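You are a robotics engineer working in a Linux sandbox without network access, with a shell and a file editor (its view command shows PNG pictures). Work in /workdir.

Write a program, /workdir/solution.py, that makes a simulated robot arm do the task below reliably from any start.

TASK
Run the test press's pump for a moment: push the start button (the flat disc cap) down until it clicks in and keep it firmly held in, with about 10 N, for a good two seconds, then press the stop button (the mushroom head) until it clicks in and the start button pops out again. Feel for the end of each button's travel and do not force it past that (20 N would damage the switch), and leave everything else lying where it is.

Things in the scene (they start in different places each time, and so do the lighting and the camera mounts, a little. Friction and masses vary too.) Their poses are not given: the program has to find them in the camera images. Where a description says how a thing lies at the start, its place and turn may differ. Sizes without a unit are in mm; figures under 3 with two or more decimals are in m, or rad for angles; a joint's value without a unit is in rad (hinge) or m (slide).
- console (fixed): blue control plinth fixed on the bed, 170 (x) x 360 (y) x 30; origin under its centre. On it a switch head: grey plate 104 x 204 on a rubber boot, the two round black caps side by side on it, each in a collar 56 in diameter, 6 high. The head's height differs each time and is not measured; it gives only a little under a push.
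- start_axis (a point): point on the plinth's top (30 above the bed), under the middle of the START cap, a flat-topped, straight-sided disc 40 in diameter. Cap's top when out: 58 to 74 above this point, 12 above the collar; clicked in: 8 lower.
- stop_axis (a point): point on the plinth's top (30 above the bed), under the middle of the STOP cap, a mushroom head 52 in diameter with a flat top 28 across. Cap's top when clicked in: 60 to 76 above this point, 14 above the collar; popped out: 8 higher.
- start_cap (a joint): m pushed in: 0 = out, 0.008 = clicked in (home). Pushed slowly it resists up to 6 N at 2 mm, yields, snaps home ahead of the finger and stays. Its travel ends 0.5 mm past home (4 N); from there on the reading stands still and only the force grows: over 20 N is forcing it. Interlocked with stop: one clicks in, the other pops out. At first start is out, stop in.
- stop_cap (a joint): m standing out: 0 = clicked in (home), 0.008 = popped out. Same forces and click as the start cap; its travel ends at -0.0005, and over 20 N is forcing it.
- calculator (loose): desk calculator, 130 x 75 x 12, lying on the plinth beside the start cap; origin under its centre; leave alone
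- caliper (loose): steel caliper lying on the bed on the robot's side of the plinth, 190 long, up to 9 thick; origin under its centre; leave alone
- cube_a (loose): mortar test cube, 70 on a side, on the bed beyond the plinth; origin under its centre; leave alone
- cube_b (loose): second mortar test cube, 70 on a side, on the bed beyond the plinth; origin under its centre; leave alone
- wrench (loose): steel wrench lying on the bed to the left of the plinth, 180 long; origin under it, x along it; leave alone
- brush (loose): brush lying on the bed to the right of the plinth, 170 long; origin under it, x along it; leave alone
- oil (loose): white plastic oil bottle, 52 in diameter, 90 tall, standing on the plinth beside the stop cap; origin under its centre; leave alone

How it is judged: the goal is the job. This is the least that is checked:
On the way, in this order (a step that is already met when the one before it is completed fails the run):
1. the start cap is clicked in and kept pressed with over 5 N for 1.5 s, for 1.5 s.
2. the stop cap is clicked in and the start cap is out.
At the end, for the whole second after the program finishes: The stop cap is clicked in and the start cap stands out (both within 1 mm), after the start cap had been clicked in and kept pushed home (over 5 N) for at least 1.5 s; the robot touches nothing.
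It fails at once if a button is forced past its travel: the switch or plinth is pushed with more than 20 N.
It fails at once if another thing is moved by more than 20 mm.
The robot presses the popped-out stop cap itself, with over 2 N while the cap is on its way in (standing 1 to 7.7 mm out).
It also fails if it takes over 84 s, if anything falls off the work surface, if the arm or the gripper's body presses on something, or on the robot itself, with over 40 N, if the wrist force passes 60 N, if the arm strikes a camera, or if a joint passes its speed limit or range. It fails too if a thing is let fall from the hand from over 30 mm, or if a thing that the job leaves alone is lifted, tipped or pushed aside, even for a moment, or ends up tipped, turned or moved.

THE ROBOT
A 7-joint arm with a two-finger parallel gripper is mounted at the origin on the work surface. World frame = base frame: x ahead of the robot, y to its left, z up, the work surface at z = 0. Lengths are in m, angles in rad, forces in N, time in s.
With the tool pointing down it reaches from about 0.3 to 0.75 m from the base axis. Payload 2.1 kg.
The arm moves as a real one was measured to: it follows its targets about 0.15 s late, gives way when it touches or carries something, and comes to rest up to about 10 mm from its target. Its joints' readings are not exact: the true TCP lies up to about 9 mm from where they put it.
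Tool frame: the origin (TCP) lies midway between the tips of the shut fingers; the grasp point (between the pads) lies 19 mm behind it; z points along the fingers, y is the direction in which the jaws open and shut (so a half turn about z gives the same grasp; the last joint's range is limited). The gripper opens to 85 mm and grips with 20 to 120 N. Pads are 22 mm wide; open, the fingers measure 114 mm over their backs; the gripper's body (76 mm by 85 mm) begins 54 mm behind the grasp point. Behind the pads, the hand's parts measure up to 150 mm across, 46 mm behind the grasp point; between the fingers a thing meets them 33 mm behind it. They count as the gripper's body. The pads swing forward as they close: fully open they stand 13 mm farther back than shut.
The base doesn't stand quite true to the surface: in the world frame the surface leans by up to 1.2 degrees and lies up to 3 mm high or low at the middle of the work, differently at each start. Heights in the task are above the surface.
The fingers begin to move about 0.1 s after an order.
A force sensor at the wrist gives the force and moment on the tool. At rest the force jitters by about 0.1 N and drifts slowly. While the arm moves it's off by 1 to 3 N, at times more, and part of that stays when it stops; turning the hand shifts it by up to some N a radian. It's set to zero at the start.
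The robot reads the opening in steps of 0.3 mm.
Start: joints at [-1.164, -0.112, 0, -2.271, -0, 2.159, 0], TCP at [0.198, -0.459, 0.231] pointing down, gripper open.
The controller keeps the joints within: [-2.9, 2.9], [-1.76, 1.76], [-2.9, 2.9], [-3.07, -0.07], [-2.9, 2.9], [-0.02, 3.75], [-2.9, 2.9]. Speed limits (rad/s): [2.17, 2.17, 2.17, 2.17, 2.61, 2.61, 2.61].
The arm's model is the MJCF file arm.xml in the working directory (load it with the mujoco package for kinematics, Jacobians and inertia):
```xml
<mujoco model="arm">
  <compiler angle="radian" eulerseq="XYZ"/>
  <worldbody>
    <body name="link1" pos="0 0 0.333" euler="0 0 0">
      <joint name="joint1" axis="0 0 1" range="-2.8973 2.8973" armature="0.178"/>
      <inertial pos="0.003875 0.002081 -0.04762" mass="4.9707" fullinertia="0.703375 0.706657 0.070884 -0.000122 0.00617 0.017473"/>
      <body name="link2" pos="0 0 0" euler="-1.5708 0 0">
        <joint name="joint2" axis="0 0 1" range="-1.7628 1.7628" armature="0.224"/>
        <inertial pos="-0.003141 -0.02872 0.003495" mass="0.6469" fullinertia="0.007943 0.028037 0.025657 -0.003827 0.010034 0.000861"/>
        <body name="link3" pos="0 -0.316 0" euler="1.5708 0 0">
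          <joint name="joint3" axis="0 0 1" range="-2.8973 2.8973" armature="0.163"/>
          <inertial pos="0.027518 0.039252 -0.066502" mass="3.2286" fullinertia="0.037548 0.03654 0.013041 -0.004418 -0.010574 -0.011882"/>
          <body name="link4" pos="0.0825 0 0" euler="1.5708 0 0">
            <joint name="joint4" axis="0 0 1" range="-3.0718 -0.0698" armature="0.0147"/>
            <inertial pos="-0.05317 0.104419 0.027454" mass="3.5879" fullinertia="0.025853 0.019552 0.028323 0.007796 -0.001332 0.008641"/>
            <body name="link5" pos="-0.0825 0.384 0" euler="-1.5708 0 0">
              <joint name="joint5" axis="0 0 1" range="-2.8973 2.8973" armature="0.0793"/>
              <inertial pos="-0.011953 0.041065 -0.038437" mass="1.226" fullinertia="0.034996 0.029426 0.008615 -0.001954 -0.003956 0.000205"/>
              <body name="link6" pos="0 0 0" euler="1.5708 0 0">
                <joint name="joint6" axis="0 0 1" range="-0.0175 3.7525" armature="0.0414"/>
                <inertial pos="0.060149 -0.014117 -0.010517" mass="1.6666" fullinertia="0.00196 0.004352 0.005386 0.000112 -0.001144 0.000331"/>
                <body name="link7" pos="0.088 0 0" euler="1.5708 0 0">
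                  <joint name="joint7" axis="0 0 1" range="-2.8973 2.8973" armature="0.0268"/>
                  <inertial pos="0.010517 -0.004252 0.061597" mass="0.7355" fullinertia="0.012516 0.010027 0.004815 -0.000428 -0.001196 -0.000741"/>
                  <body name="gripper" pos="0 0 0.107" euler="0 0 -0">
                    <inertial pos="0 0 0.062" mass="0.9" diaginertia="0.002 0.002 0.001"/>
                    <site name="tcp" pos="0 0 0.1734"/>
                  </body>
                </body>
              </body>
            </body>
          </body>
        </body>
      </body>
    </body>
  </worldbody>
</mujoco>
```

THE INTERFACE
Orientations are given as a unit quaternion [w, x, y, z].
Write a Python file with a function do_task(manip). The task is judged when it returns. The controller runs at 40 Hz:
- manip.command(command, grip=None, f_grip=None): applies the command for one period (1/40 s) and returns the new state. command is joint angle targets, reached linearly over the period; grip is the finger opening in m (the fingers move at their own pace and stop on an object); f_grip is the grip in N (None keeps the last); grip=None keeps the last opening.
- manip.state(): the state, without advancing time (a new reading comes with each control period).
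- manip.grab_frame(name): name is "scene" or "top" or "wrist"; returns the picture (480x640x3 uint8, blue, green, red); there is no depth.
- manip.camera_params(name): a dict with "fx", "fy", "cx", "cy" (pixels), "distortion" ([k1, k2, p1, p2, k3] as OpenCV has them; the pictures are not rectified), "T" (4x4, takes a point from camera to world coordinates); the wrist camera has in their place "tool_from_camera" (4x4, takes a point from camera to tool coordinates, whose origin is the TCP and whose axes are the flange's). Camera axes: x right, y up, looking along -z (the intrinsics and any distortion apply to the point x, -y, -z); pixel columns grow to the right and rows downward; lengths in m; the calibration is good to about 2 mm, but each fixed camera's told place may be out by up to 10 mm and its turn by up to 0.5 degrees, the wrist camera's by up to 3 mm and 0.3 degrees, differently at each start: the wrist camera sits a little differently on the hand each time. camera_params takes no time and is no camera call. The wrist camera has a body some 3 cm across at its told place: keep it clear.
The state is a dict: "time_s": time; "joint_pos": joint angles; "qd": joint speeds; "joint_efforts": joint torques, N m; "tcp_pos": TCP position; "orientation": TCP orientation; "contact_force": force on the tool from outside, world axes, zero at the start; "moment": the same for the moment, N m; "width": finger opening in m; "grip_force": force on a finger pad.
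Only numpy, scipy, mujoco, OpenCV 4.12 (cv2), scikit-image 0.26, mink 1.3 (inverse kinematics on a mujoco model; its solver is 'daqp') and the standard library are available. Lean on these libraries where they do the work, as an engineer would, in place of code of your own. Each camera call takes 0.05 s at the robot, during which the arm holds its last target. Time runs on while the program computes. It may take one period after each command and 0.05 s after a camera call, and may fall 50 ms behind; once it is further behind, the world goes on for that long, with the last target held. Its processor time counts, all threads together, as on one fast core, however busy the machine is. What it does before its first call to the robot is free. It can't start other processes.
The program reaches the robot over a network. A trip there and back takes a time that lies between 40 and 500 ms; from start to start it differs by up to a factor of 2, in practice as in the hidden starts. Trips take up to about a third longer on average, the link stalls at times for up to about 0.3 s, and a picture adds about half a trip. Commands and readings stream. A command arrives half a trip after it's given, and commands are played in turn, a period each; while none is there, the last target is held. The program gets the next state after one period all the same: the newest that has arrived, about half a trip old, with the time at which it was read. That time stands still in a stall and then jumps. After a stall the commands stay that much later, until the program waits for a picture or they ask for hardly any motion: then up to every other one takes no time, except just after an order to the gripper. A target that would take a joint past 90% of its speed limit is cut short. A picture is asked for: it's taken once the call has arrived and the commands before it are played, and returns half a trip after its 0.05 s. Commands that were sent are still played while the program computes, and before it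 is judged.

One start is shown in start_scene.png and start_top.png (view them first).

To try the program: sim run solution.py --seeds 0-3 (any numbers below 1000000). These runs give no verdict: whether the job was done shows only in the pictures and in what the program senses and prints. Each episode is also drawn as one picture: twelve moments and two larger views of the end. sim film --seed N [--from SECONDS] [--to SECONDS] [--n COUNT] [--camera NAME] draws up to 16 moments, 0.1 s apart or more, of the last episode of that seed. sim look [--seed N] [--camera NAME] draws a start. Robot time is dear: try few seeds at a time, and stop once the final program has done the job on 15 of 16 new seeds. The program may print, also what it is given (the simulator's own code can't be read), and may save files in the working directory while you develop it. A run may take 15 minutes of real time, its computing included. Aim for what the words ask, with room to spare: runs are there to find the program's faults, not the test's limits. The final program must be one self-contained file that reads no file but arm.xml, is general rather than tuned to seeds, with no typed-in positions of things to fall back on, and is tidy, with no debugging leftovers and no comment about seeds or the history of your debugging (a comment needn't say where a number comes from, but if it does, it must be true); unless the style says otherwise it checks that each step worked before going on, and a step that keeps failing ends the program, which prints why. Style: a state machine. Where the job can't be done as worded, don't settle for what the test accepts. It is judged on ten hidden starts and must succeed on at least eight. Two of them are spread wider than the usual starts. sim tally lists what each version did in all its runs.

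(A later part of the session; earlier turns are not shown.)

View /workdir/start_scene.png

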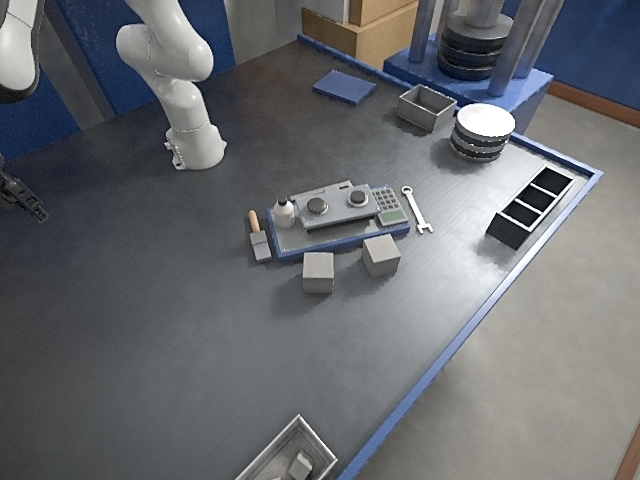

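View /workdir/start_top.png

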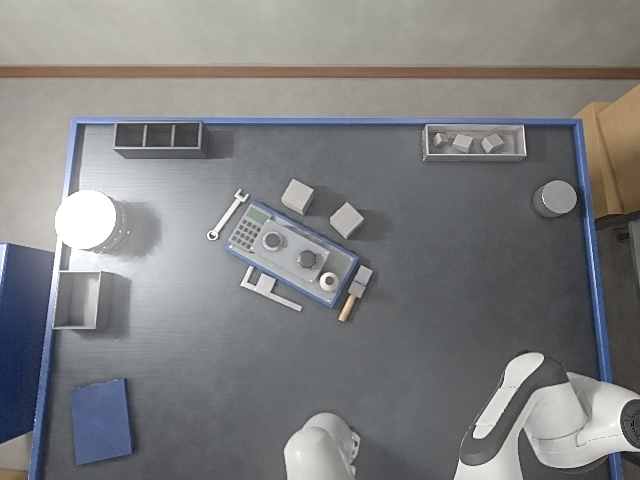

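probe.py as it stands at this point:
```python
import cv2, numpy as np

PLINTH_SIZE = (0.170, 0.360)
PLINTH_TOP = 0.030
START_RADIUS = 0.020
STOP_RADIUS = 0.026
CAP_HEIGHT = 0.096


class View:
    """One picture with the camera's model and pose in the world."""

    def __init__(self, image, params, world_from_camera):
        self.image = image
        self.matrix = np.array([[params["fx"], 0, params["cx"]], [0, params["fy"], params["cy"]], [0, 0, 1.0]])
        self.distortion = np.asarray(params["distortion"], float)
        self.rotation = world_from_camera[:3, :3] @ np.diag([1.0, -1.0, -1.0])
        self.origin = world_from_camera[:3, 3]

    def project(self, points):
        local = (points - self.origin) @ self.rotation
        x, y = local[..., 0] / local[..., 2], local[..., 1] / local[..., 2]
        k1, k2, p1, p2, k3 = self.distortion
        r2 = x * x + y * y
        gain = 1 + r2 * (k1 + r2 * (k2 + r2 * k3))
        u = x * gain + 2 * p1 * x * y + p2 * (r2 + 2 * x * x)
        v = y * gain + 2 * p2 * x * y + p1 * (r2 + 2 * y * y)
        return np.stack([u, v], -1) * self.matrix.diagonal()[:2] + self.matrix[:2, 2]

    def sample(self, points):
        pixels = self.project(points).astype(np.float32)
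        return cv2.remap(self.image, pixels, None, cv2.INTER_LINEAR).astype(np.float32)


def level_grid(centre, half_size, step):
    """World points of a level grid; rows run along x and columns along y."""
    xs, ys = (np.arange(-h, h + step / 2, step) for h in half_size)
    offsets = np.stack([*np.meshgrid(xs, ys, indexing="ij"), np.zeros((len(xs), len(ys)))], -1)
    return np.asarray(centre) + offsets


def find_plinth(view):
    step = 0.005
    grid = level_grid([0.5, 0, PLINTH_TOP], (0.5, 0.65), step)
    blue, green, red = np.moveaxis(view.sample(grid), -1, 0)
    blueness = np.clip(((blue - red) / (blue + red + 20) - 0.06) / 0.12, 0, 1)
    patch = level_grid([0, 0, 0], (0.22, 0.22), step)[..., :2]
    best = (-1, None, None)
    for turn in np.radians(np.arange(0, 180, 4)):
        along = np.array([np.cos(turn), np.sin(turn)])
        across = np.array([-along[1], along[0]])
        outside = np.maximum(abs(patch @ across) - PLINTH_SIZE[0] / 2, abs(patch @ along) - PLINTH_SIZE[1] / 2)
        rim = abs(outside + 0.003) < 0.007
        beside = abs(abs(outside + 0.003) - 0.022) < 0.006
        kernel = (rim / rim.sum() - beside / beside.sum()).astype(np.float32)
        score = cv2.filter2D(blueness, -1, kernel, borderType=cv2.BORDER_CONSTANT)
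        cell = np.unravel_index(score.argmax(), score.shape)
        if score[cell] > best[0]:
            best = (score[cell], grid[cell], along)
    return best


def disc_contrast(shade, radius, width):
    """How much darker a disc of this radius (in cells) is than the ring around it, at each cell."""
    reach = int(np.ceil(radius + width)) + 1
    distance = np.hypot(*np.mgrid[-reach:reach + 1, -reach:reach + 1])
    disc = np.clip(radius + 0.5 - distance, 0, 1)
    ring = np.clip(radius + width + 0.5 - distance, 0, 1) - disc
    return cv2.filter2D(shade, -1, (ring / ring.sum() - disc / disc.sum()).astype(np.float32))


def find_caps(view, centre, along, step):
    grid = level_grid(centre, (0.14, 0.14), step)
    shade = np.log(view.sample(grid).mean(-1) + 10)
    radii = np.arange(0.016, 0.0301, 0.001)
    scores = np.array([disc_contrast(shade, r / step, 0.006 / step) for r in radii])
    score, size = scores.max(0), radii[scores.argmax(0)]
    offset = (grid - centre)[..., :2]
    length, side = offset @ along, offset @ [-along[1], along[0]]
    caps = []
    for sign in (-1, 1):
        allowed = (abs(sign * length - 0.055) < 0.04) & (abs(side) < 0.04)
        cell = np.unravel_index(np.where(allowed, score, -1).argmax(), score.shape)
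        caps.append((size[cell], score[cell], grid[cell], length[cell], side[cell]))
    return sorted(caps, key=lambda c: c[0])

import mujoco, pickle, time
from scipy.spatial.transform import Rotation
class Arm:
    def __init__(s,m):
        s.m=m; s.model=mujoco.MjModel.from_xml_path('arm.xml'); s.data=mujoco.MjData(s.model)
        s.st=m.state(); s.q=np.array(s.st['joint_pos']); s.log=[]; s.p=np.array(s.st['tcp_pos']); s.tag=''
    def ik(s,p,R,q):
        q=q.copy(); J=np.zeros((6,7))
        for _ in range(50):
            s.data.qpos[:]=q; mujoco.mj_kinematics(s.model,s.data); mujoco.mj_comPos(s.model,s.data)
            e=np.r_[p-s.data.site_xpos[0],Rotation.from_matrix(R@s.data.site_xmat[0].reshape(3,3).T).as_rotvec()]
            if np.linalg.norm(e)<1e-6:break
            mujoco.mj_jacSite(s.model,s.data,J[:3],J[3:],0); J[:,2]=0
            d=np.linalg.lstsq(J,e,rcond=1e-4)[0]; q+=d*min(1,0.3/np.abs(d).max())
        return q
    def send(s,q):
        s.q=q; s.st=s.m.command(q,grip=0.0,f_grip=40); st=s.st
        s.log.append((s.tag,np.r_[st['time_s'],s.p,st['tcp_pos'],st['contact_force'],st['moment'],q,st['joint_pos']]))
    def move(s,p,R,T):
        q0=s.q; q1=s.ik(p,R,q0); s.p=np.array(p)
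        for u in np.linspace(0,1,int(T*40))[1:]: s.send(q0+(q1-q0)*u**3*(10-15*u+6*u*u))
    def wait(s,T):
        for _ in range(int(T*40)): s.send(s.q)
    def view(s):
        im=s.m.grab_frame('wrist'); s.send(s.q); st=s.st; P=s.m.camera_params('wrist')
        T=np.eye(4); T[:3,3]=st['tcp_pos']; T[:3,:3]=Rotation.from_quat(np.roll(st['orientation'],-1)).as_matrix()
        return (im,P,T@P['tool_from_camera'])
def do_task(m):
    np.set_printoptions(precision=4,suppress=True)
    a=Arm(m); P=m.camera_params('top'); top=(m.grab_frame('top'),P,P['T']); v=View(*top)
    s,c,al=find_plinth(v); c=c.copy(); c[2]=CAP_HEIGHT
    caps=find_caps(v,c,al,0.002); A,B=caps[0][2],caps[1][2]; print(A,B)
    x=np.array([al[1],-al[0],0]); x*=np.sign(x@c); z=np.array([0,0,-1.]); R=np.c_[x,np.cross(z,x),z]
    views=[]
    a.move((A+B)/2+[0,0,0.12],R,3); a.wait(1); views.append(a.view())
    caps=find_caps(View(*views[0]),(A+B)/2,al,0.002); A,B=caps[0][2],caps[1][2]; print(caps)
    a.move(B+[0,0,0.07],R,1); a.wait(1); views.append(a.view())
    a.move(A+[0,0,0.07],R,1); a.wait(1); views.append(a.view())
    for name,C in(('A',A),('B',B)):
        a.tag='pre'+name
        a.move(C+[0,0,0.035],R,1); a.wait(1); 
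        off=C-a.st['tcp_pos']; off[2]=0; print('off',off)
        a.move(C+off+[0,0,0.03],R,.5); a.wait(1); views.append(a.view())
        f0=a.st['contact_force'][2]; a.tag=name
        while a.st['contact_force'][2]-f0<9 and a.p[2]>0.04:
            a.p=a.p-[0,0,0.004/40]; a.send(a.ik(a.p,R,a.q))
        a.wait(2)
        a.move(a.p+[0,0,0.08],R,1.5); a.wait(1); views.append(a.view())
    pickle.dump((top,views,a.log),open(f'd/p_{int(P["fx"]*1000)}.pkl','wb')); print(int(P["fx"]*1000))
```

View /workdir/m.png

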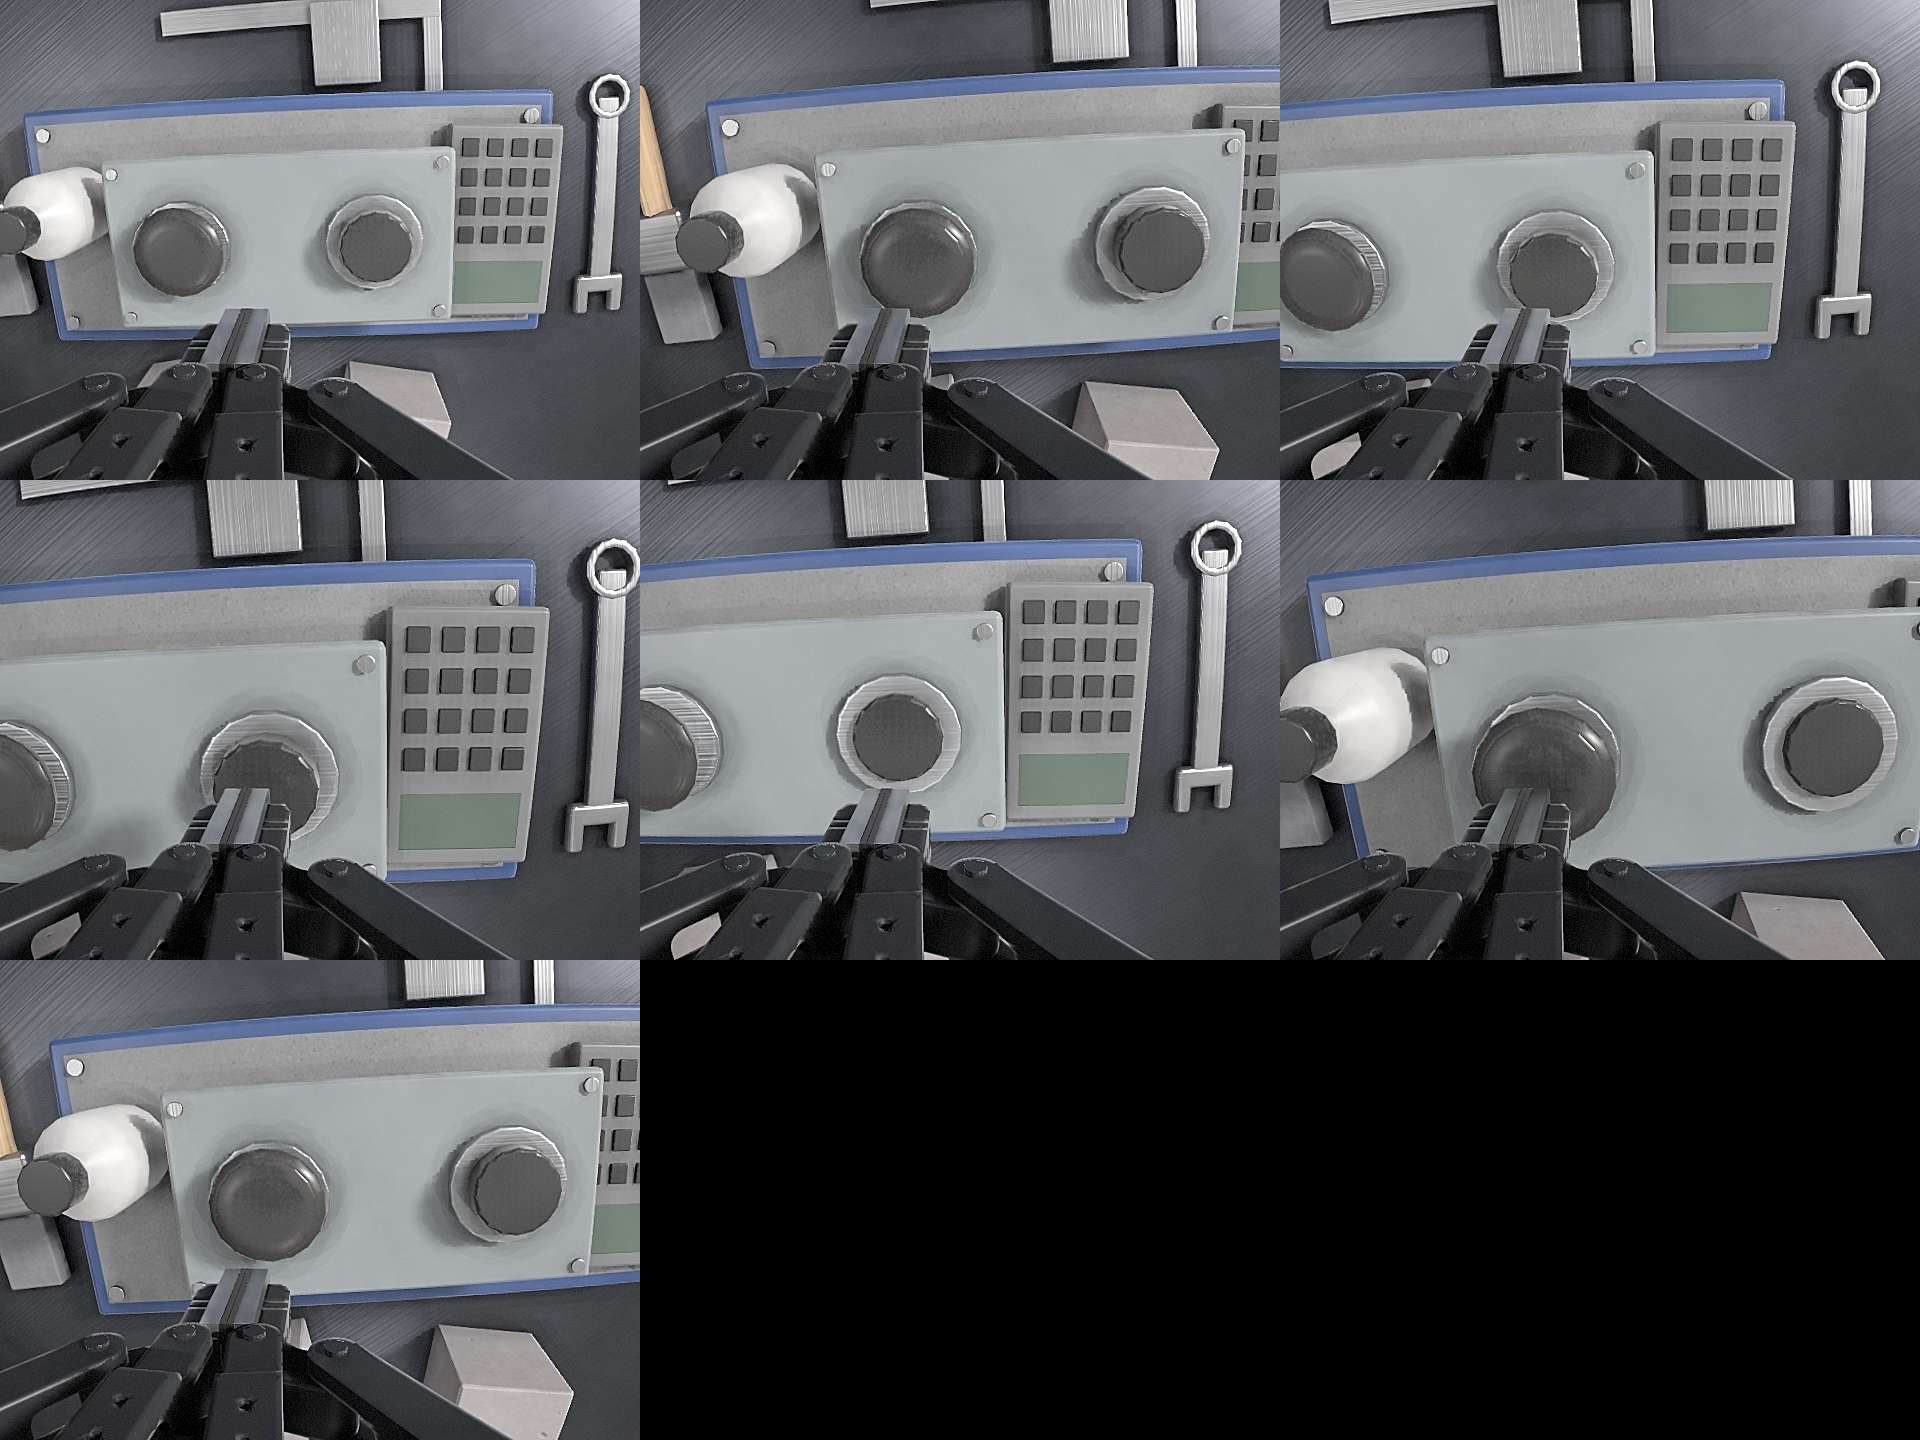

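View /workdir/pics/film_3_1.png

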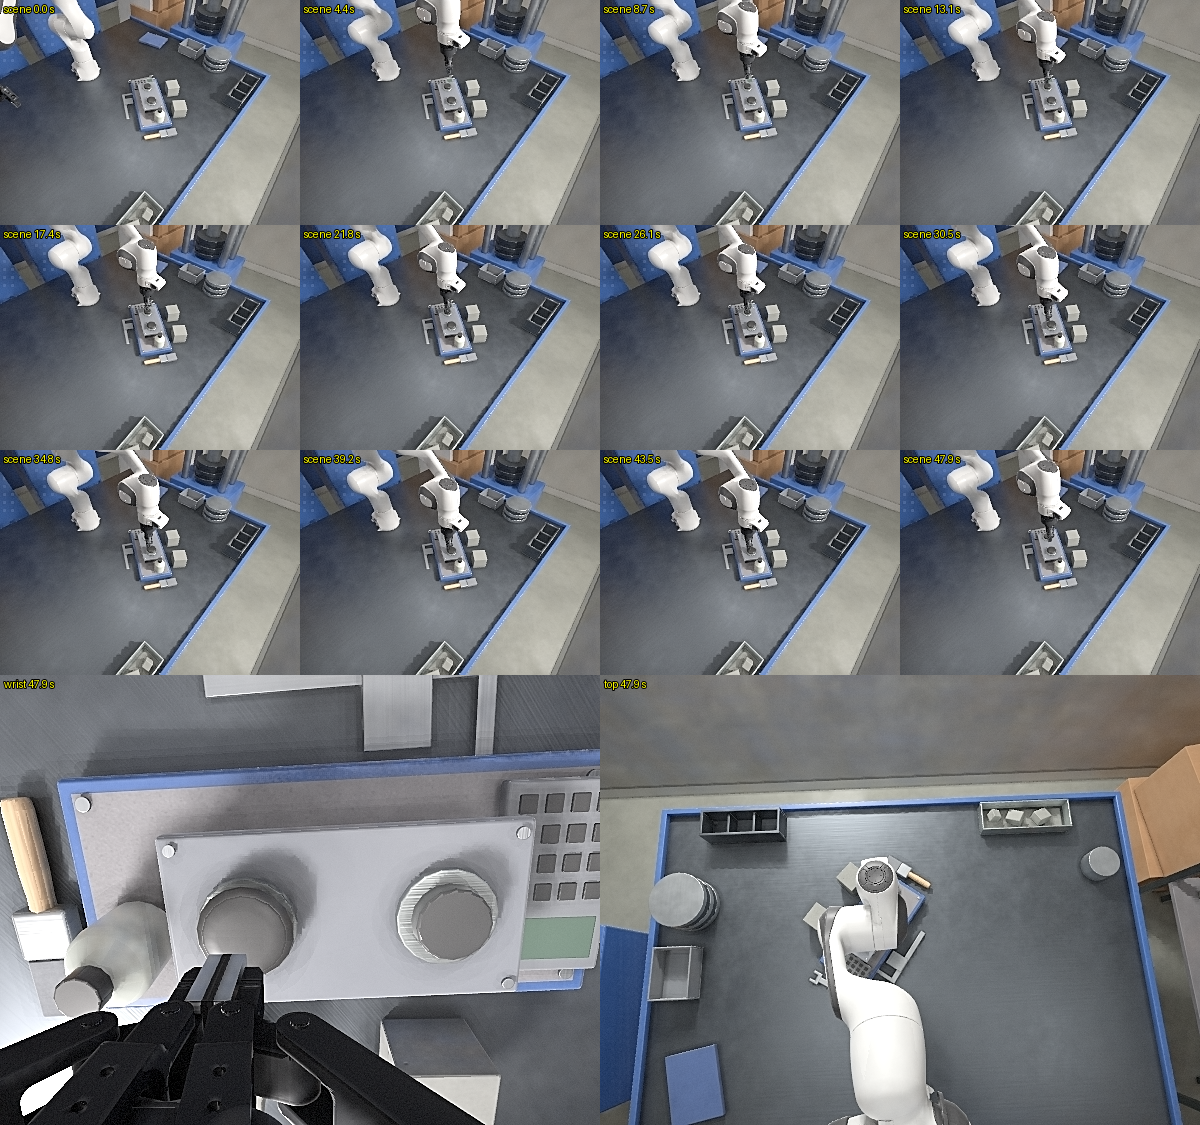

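```bash
cd /workdir; mv d/p_404301.pkl d/full2.pkl; python - <<'E'
s=open('probe.py').read()
i=s.index("    a.move((A+B)/2+[0,0,0.12]")
s=s[:i]+'''    a.move((A+B)/2+[0,0,0.11],R,2.2); a.wait(.7); views.append(a.view())
    a.move((A+B)/2+[0,0,0.11]+0.06*x,R,.8); a.wait(.7); views.append(a.view())
    n=int(abs(P["T"][0,3])*1e5); pickle.dump((top,views,a.log),open(f'd/v_{n}.pkl','wb')); print(n)
'''
open('probe.py','w').write(s)
import pickle,numpy as np
np.set_printoptions(precision=2,suppress=True,linewidth=200)
top,views,log=pickle.load(open('d/full2.pkl','rb'))
for t,r in log:
    if 22.9<r[0]<23.45 or 41.55<r[0]<42: print(t,'%.3f'%r[0],r[4:7]*1e3,r[7:10])
E
sim run probe.py --seeds 1,5,6,8,11,15,26 2>&1 | grep -v peaks; ls d
```

```text
A 22.942 [546.7   -7.74  98.12] [-0.96  1.29  5.69]
A 22.967 [546.68  -7.74  97.96] [-1.17  1.25  5.42]
A 22.992 [546.7   -7.74  97.8 ] [-1.15  1.18  5.08]
A 23.000 [546.68  -7.75  97.72] [-1.21  1.09  5.26]
A 23.000 [546.68  -7.75  97.72] [-1.21  1.09  5.26]
A 23.025 [546.66  -7.72  97.47] [-0.87  1.04  4.79]
A 23.050 [546.63  -7.74  97.13] [-0.73  1.05  3.22]
A 23.075 [546.59  -7.73  96.65] [-0.16  0.81  1.65]
A 23.133 [546.24  -7.77  94.71] [-0.45 -0.12  1.04]
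A 23.158 [546.08  -7.78  93.69] [0.16 0.05 0.6 ]
A 23.175 [545.96  -7.8   92.98] [-0.13  0.55  0.78]
A 23.200 [546.23  -7.76  92.27] [-1.08  1.64  6.21]
A 23.225 [546.21  -7.71  91.96] [-1.38  0.89  5.09]
A 23.250 [546.19  -7.73  91.93] [-1.76  0.98  5.58]
A 23.267 [546.18  -7.72  91.93] [-2.33  0.97  7.4 ]
A 23.292 [546.25  -7.68  91.99] [-2.8   1.08  7.61]
A 23.317 [546.25  -7.7   91.99] [-2.48  1.04  6.46]
A 23.342 [546.23  -7.71  91.98] [-2.6   0.93  6.42]
A 23.350 [546.24  -7.72  91.98] [-2.61  1.01  6.74]
A 23.367 [546.25  -7.69  92.  ] [-2.77  1.24  7.3 ]
A 23.392 [546.24  -7.69  91.99] [-2.62  1.22  6.7 ]
A 23.417 [546.24  -7.71  91.99] [-2.67  1.09  6.44]
B 41.575 [ 487.17 -104.84  105.81] [-0.63  0.54  4.93]
B 41.600 [ 487.16 -104.84  105.59] [-0.56  1.12  4.42]
B 41.600 [ 487.16 -104.84  105.59] [-0.56  1.12  4.42]
B 41.608 [ 487.16 -104.84  105.5 ] [-0.49  1.12  3.99]
B 41.633 [ 487.14 -104.83  105.17] [0.34 0.98 2.66]
B 41.658 [ 487.13 -104.8   104.7 ] [0.21 1.06 1.47]
B 41.725 [ 486.78 -104.72  102.54] [-0.49  0.45  0.34]
B 41.750 [ 486.62 -104.7   101.57] [-0.4   1.04 -0.24]
B 41.775 [ 486.58 -104.7   100.67] [-1.81 -0.24  4.83]
B 41.792 [ 486.69 -104.76  100.35] [-1.45  0.2   5.05]
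B 41.817 [ 486.65 -104.78  100.1 ] [-1.56  0.52  3.75]
B 41.842 [ 486.62 -104.78  100.06] [-2.11  0.49  5.2 ]
B 41.875 [ 486.67 -104.81  100.1 ] [-2.44  0.26  7.01]
B 41.900 [ 486.67 -104.82  100.11] [-2.45  0.52  5.99]
B 41.925 [ 486.68 -104.78  100.1 ] [-2.37  0.68  5.74]
B 41.942 [ 486.68 -104.79  100.1 ] [-2.39  0.47  6.19]
B 41.958 [ 486.68 -104.79  100.1 ] [-2.62  0.45  6.38]
B 41.983 [ 486.66 -104.8   100.08] [-2.57  0.54  6.06]
seed 1: ran (7.37 s)
  printed:
    [0.446 0.12  0.096] [0.528 0.054 0.096]
    34356
seed 5: ran (7.29 s, 0.12 s of it while the program computed)
  printed:
    [0.566 0.201 0.096] [0.522 0.093 0.096]
    33620
seed 6: ran (6.85 s)
  printed:
    [0.582 0.122 0.096] [0.566 0.01  0.096]
    37817
seed 8: ran (7.22 s, 0.09 s of it while the program computed)
  printed:
    [0.48  0.152 0.096] [0.544 0.062 0.096]
    36599
seed 11: ran (6.89 s)
  printed:
    [ 0.661 -0.045  0.096] [ 0.559 -0.085  0.096]
    32123
seed 15: ran (7.56 s, 0.06 s of it while the program computed)
  printed:
    [0.546 0.056 0.096] [ 0.446 -0.002  0.096]
    33113
seed 26: ran (7.17 s)
  printed:
    [ 0.452 -0.008  0.096] [ 0.486 -0.118  0.096]
    36263
seed 1 drawn, picture: /workdir/pics/film_10_1.png
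seed 5 drawn, picture: /workdir/pics/film_10_5.png
seed 6 drawn, picture: /workdir/pics/film_10_6.png
seed 8 drawn, picture: /workdir/pics/film_10_8.png
seed 11 drawn, picture: /workdir/pics/film_10_11.png
seed 15 drawn, picture: /workdir/pics/film_10_15.png
seed 26 drawn, picture: /workdir/pics/film_10_26.png
7 run
full2.pkl
v_32123.pkl
v_33113.pkl
v_33620.pkl
v_34356.pkl
v_36263.pkl
v_36599.pkl
v_37817.pkl
```

```bash
cd /workdir; python - <<'E'
import pickle,glob,cv2,numpy as np
ims=[]
for f in sorted(glob.glob('d/v_*')):
    ims+=[v[0][40:360,40:520] for v in pickle.load(open(f,'rb'))[1]]
ims+=[ims[0]*0]*2
cv2.imwrite('m.png',np.vstack([np.hstack(ims[i:i+4]) for i in range(0,16,4)]))
E
```

View /workdir/m.png

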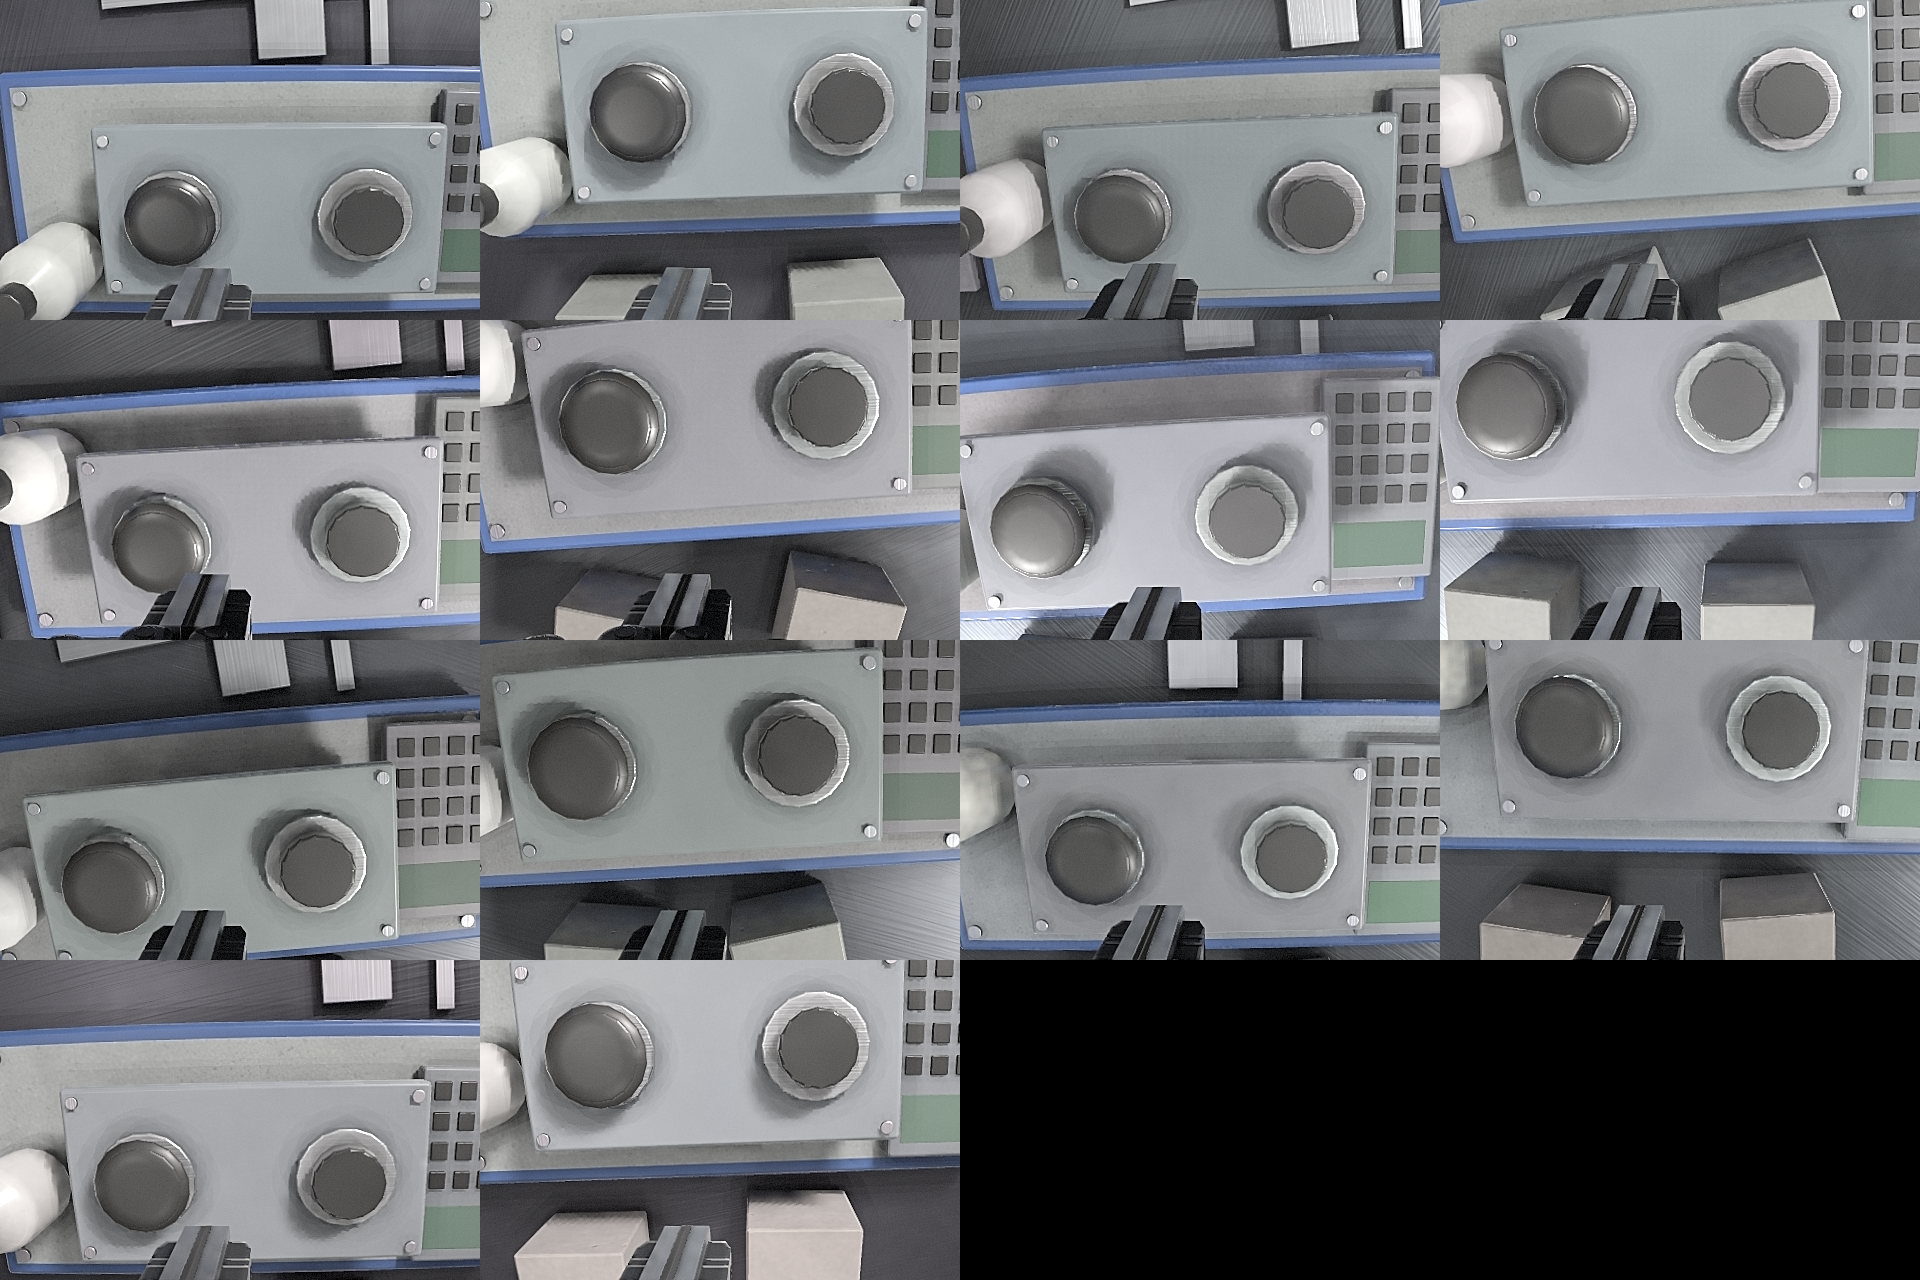

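```bash
cd /workdir; cat > solution.py <<'E'
"""Run the press's pump: click the start button in, hold it, then click the stop button in.

The top camera finds the plinth and its two caps, and the wrist camera measures the caps from close by.
Each button is then pressed with the shut fingertips, by feel. The steps form a state machine (PumpJob).
"""
from collections import deque
from dataclasses import dataclass
from enum import Enum, auto

import cv2
import mujoco
import numpy as np
from scipy.ndimage import map_coordinates
from scipy.optimize import minimize
from scipy.spatial.transform import Rotation

PERIOD = 1 / 40
UP = np.array([0.0, 0.0, 1.0])

# The console (m).
PLINTH_SIZE = (0.170, 0.360)
PLINTH_TOP = 0.030
MEAN_CAP_HEIGHT = 0.096
COLLAR_RADIUS = 0.028
TRAVEL = 0.008


@dataclass(frozen=True)
class Button:
    name: str
    radius: float
    rise_in: float  # the cap's top above the collar when clicked in
    rim_drop: float  # the cap's widest rim below its top
    straight_sided: bool

    @property
    def rise_out(self):
        return self.rise_in + TRAVEL


START = Button("start", radius=0.020, rise_in=0.004, rim_drop=0.0, straight_sided=True)
STOP = Button("stop", radius=0.026, rise_in=0.014, rim_drop=0.007, straight_sided=False)

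# Seeing.
MIN_PLINTH_SCORE = 0.15
MIN_DISC_CONTRAST = 0.10
MIN_EDGE_SCORE = 0.40
CAP_SPACING = (0.080, 0.140)

# Moving (m, s, rad).
LOOK_HEIGHT = 0.115  # fingertips above the caps for the wrist pictures
STEREO_BASE = 0.055
HOVER_HEIGHT = 0.025
TRANSIT_HEIGHT = 0.050
MEAN_JOINT_SPEED = 0.6
MEAN_TOOL_SPEED = 0.12

# Pressing (m, s, N).
APPROACH_SPEED = 0.007
PRESS_SPEED = 0.005
ARM_STIFFNESS = 900.0
TOUCH_FORCE = 2.0
PRESS_FORCE = 10.0
FORCE_BAND = (8.5, 12.0)
ABORT_FORCE = 15.0
MIN_CLICK_TRAVEL = 0.0055
START_HOLD = 2.4
STOP_HOLD = 0.2

MAX_ATTEMPTS = 3
TIME_LIMIT = 84.0


class StepFailed(Exception):
    """A step's own check found that it did not work."""


# ---------------------------------------------------------------------------------------------- seeing

class View:
    """One picture, with the camera's model and its pose in the world."""

    def __init__(self, image, params, world_from_camera):
        self.image = image
        self.shade = cv2.GaussianBlur(np.log(image.mean(-1, dtype=np.float32) + 10), (0, 0), 1.0)
        self.focal = np.array([params["fx"], params["fy"]])
        self.principal = np.array([params["cx"], params["cy"]])
        self.distortion = params["distortion"]
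        pose = np.asarray(world_from_camera)
        self.rotation = pose[:3, :3] @ np.diag([1.0, -1.0, -1.0])
        self.origin = pose[:3, 3]

    def project(self, points):
        """Pixels of world points (cv2.projectPoints is slow on whole grids)."""
        local = (points - self.origin) @ self.rotation
        x, y = local[..., 0] / local[..., 2], local[..., 1] / local[..., 2]
        k1, k2, p1, p2, k3 = self.distortion
        r2 = x * x + y * y
        gain = 1 + r2 * (k1 + r2 * (k2 + r2 * k3))
        u = x * gain + 2 * p1 * x * y + p2 * (r2 + 2 * x * x)
        v = y * gain + 2 * p2 * x * y + p1 * (r2 + 2 * y * y)
        return np.stack([u, v], -1) * self.focal + self.principal

    def colour_at(self, grid):
        pixels = self.project(grid).astype(np.float32)
        return cv2.remap(self.image, pixels, None, cv2.INTER_LINEAR).astype(np.float32)

    def shade_at(self, points):
        """Log brightness at world points."""
        pixels = self.project(points)
        return map_coordinates(self.shade, [pixels[..., 1], pixels[..., 0]], order=1, mode="nearest")


def level_grid(centre, half_size, step):
    """World points of a level grid about a centre."""
    xs, ys = (np.arange(-half, half + step / 2, step) for half in half_size)
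    x, y = np.meshgrid(xs, ys, indexing="ij")
    return np.stack([x, y, np.zeros_like(x)], -1) + centre


def best_cell(score):
    return np.unravel_index(score.argmax(), score.shape)


def find_plinth(view):
    """Match the plinth's blue outline; returns its centre and the direction of its long side."""
    step = 0.005
    grid = level_grid([0.5, 0, PLINTH_TOP], (0.5, 0.65), step)
    blue, _, red = np.moveaxis(view.colour_at(grid), -1, 0)
    blueness = (blue - red) / (blue + red + 20)
    blueness = np.clip((blueness - np.median(blueness) - 0.03) / 0.12, 0, 1)
    patch = level_grid([0, 0, 0], (0.22, 0.22), step)
    matches = []
    for turn in np.radians(np.arange(0, 180, 4)):
        along = np.array([np.cos(turn), np.sin(turn), 0])
        outside = np.maximum(abs(patch @ np.cross(UP, along)) - PLINTH_SIZE[0] / 2,
                             abs(patch @ along) - PLINTH_SIZE[1] / 2)
        from_rim = abs(outside + 0.003)
        rim, beside = from_rim < 0.007, abs(from_rim - 0.022) < 0.006
        kernel = (rim / rim.sum() - beside / beside.sum()).astype(np.float32)
        score = cv2.filter2D(blueness, -1, kernel, borderType=cv2.BORDER_CONSTANT)
        matches.append((score.max(), grid[best_cell(score)], along))
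    score, centre, along = max(matches, key=lambda match: match[0])
    if score < MIN_PLINTH_SCORE:
        raise StepFailed("no blue plinth in the picture")
    return centre, along


def disc_contrast(shade, radius, ring_width):
    """How much darker a disc is than the ring around it, at each cell (sizes in cells)."""
    reach = int(radius + ring_width) + 2
    distance = np.hypot(*np.mgrid[-reach:reach + 1, -reach:reach + 1])
    disc = np.clip(radius + 0.5 - distance, 0, 1)
    ring = np.clip(radius + ring_width + 0.5 - distance, 0, 1) - disc
    return cv2.filter2D(shade, -1, (ring / ring.sum() - disc / disc.sum()).astype(np.float32))


def find_caps(view):
    """Rough cap positions from a fixed camera: a dark disc on each half of the plinth, the smaller is START."""
    step = 0.002
    centre, along = find_plinth(view)
    grid = level_grid([*centre[:2], MEAN_CAP_HEIGHT], (0.14, 0.14), step)
    shade = view.shade_at(grid)
    radii = np.arange(0.016, 0.0305, 0.001)
    contrast = np.array([disc_contrast(shade, radius / step, 0.006 / step) for radius in radii])
    length, side = (grid - centre) @ along, (grid - centre) @ np.cross(UP, along)
    discs = []
    for half in (-1, 1):
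        on_half = (abs(half * length - 0.055) < 0.035) & (abs(side) < 0.035)
        size, row, column = best_cell(contrast * on_half)
        if contrast[size, row, column] < MIN_DISC_CONTRAST:
            raise StepFailed("no two dark caps on the plinth")
        discs.append((radii[size], grid[row, column]))
    smaller, larger = sorted(discs, key=lambda disc: disc[0])
    return {START: smaller[1], STOP: larger[1]}


ANGLES = np.linspace(0, 2 * np.pi, 64, endpoint=False)
OUTWARD = np.stack([np.cos(ANGLES), np.sin(ANGLES), np.zeros_like(ANGLES)], -1)


def edge_strength(view, outline, gap):
    """Brightening outwards across a round outline, squashed to -1..1 so that glints don't dominate."""
    return np.tanh((view.shade_at(outline + gap * OUTWARD) - view.shade_at(outline - gap * OUTWARD)) / 0.25)


def cap_score(view, button, rise, collar, gap):
    """How well a cap that stands `rise` above the middle of its collar's top fits the picture's edges."""
    collar = collar[..., None, :]
    height = np.full(len(ANGLES), rise - button.rim_drop)
    if button.straight_sided:
        # On the side that faces the camera the dark wall shows, so there the outline is the cap's foot.
        height = height * (((view.origin - collar) * OUTWARD).sum(-1) < 0)
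    score = edge_strength(view, collar + button.radius * OUTWARD + height[..., None] * UP, gap).mean(-1)
    if button.straight_sided:
        ring = abs(edge_strength(view, collar + COLLAR_RADIUS * OUTWARD, gap)).mean(-1)
        score = 0.7 * score + 0.3 * ring
    return score


def fit_collar(views, button, rise, guess, reach):
    """The middle of the button's collar top, sought within `reach` of a guess, and how well it fits."""
    def score(collar, gap):
        return np.mean([cap_score(view, button, rise, collar, gap) for view in views], axis=0)

    grid = np.array([level_grid(guess + lift * UP, (reach, reach), 0.0025) for lift in (-0.014, 0, 0.014)])
    collar = grid[best_cell(score(grid, 0.0025))]
    for gap in (0.002, 0.0008):
        simplex = collar + gap * np.vstack([np.zeros(3), np.diag([1, 1, 3])])
        fit = minimize(lambda point: -score(point, gap), collar, method="Nelder-Mead",
                       options={"initial_simplex": simplex, "xatol": 1e-4, "fatol": 1e-3})
        collar = fit.x
    return collar, -fit.fun
E
cat > t2.py <<'E'
from solution import *
import glob,pickle,time
np.set_printoptions(precision=1,suppress=True)
out=[]
for f in sorted(glob.glob('d/*.pkl')):
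    top,views,log=pickle.load(open(f,'rb')); caps=find_caps(View(*top)); V=[View(*v) for v in views]
    t=time.time(); res={}
    for b,r in((START,START.rise_out),(STOP,STOP.rise_in)):
        res[b]=fit_collar(V[:2],b,r,caps[b]-r*UP,0.035)
    dt=time.time()-t
    print(f,[(c*1e3,round(s,2),(c-caps[b])[:2]*1e3) for b,(c,s) in res.items()],'sp %.1f'%(1e3*np.linalg.norm(res[START][0]-res[STOP][0])),'%.2f'%dt)
    print('   swapped',[round(fit_collar(V[:2],b,r,caps[o]-r*UP,0.035)[1],2) for b,r,o in((START,START.rise_out,STOP),(STOP,STOP.rise_in,START))])
    for v in V:
        a=[fit_collar([v],START,r,res[START][0],0.005) for r in (START.rise_out,START.rise_in)]
        print('   single',[((c-res[START][0])*1e3,round(s,2)) for c,s in a])
    for v in V[:2]:
        im=v.image.copy()
        for b,r in((START,START.rise_out),(STOP,STOP.rise_in)):
            c=res[b][0]
            for pts,col in((c+b.radius*OUTWARD+(r-b.rim_drop)*UP,(0,0,255)),(c+COLLAR_RADIUS*OUTWARD,(0,255,0))):
                for p in v.project(pts)[::2]: cv2.circle(im,tuple(np.round(p*8).astype(int)),6,col,-1,cv2.LINE_AA,3)
        out.append(im[40:360,40:520])
cv2.imwrite('m.png',np.vstack([np.hstack(out[i:i+4]) for i in range(0,16,4)]))
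E
python t2.py | sed 's/np.float..//g;s/array//g'
```

View /workdir/m.png

```text
d/full2.pkl [(([546.9,  -8.7,  87.3]), (0.47), ([-6.1, -5.7])), (([ 491.5, -105.2,   82.2]), (0.54), ([ 0.5, -8.2]))] sp 111.4 1.29
   swapped [(0.29), (0.34)]
   single [(([  6.9,  -2. , -15.5]), (0.71)), (([ 4.6, -1.2, -2.3]), (0.72))]
   single [(([ 0.4,  2. , -4.5]), (0.79)), (([-6.3,  0.2, 14.5]), (0.59))]
   single [(([  6.8,  -4.1, -11.4]), (0.58)), (([ 4.5, -1.6,  1.9]), (0.64))]
   single [(([ 6.7, -3.5, -8.6]), (0.44)), (([ 8.1, -4.1, -3.8]), (0.39))]
   single [(([  5.3,  -3. , -15.8]), (0.76)), (([ 4. , -1.2, -4.5]), (0.89))]
   single [(([  6.7,   5.4, -20.8]), (0.8)), (([ 0.1,  3.3, -3.6]), (0.92))]
   single [(([ 0.7,  2. , -5.4]), (0.79)), (([-5.8, -0.7, 14.3]), (0.58))]
d/v_32123.pkl [(([682. , -54. ,  76.9]), (0.5), ([19., -9.])), (([580.4, -93.7,  75.6]), (0.55), ([21.4, -8.7]))] sp 109.1 1.06
   swapped [(0.32), (0.33)]
   single [(([  6.9,  -3.8, -15.3]), (0.64)), (([ 3.5, -1.2,  0.2]), (0.7))]
   single [(([ 0.4, -0.8, -8. ]), (0.8)), (([-0.3, -0.8,  0. ]), (0.78))]
d/v_33113.pkl [(([548.6,  46.9,  77.8]), (0.59), ([ 4.6, -9.1])), (([454.4,  -9.9,  78.5]), (0.54), ([ 8.4, -7.9]))] sp 110.0 1.27
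   swapped [(0.31), (0.3)]
   single [(([ 2.6,  0.9, -2.8]), (0.73)), (([ 0.5,  2.5, 10.9]), (0.61))]
   single [(([ 0.4,  0.2, -4.9]), (0.8)), (([ 0.2, -0.1,  1.9]), (0.76))]
d/v_33620.pkl [(([570.5, 200.4,  81. ]), (0.6), ([ 4.5, -0.6])), (([534.2,  93.9,  82. ]), (0.56), ([12.2,  0.9]))] sp 112.6 1.25
   swapped [(0.32), (0.34)]
   single [(([1.2, 1.8, 1.4]), (0.76)), (([2.6, 1.8, 7. ]), (0.73))]
   single [(([-2.2, -2.5, 10.9]), (0.69)), (([-0.2, -0.4,  8.2]), (0.74))]
d/v_34356.pkl [(([459.7,  99.9,  92.2]), (0.52), ([ 13.7, -20.1])), (([551.3,  38.3,  97.9]), (0.55), ([ 23.3, -15.7]))] sp 110.5 1.09
   swapped [(0.2), (0.28)]
   single [(([ 0.1,  1.3, -3.4]), (0.7)), (([0.3, 2. , 3.1]), (0.66))]
   single [(([ 1.5, -0.9, -1.5]), (0.74)), (([ 1.5, -0.5,  2.8]), (0.71))]
d/v_36263.pkl [(([468.6, -19.2,  85.8]), (0.69), ([ 14.6, -11.2])), (([ 508. , -120.3,   96.3]), (0.67), ([20. , -2.3]))] sp 109.1 1.08
   swapped [(0.35), (0.38)]
   single [(([-0.4,  1.3,  0.1]), (0.8)), (([1.1, 2.4, 5.2]), (0.72))]
   single [(([-1.6, -2.5,  9.4]), (0.69)), (([-1.4, -2.8, 15.1]), (0.63))]
d/v_36599.pkl [(([484.1, 151.7,  76.1]), (0.72), ([ 4.1, -0.3])), (([551.2,  64.7,  83. ]), (0.65), ([7.2, 2.7]))] sp 110.1 0.95
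   swapped [(0.36), (0.24)]
   single [(([-0.8,  1.6, -0.3]), (0.84)), (([0.4, 3.4, 2.7]), (0.75))]
   single [(([ 0.1, -0.2, -1.5]), (0.93)), (([ 0.1, -0.2,  0.9]), (0.88))]
d/v_37817.pkl [(([588.1, 118.9,  87. ]), (0.57), ([ 6.1, -5.1])), (([570.6,  10.3,  92. ]), (0.55), ([4.6, 0.3]))] sp 110.2 1.26
   swapped [(0.35), (0.35)]
   single [(([  6.8,   3.7, -14.3]), (0.63)), (([3.1, 3.1, 1.3]), (0.72))]
   single [(([ 0.1,  0.2, -5. ]), (0.88)), (([0.3, 0.2, 1. ]), (0.83))]
```

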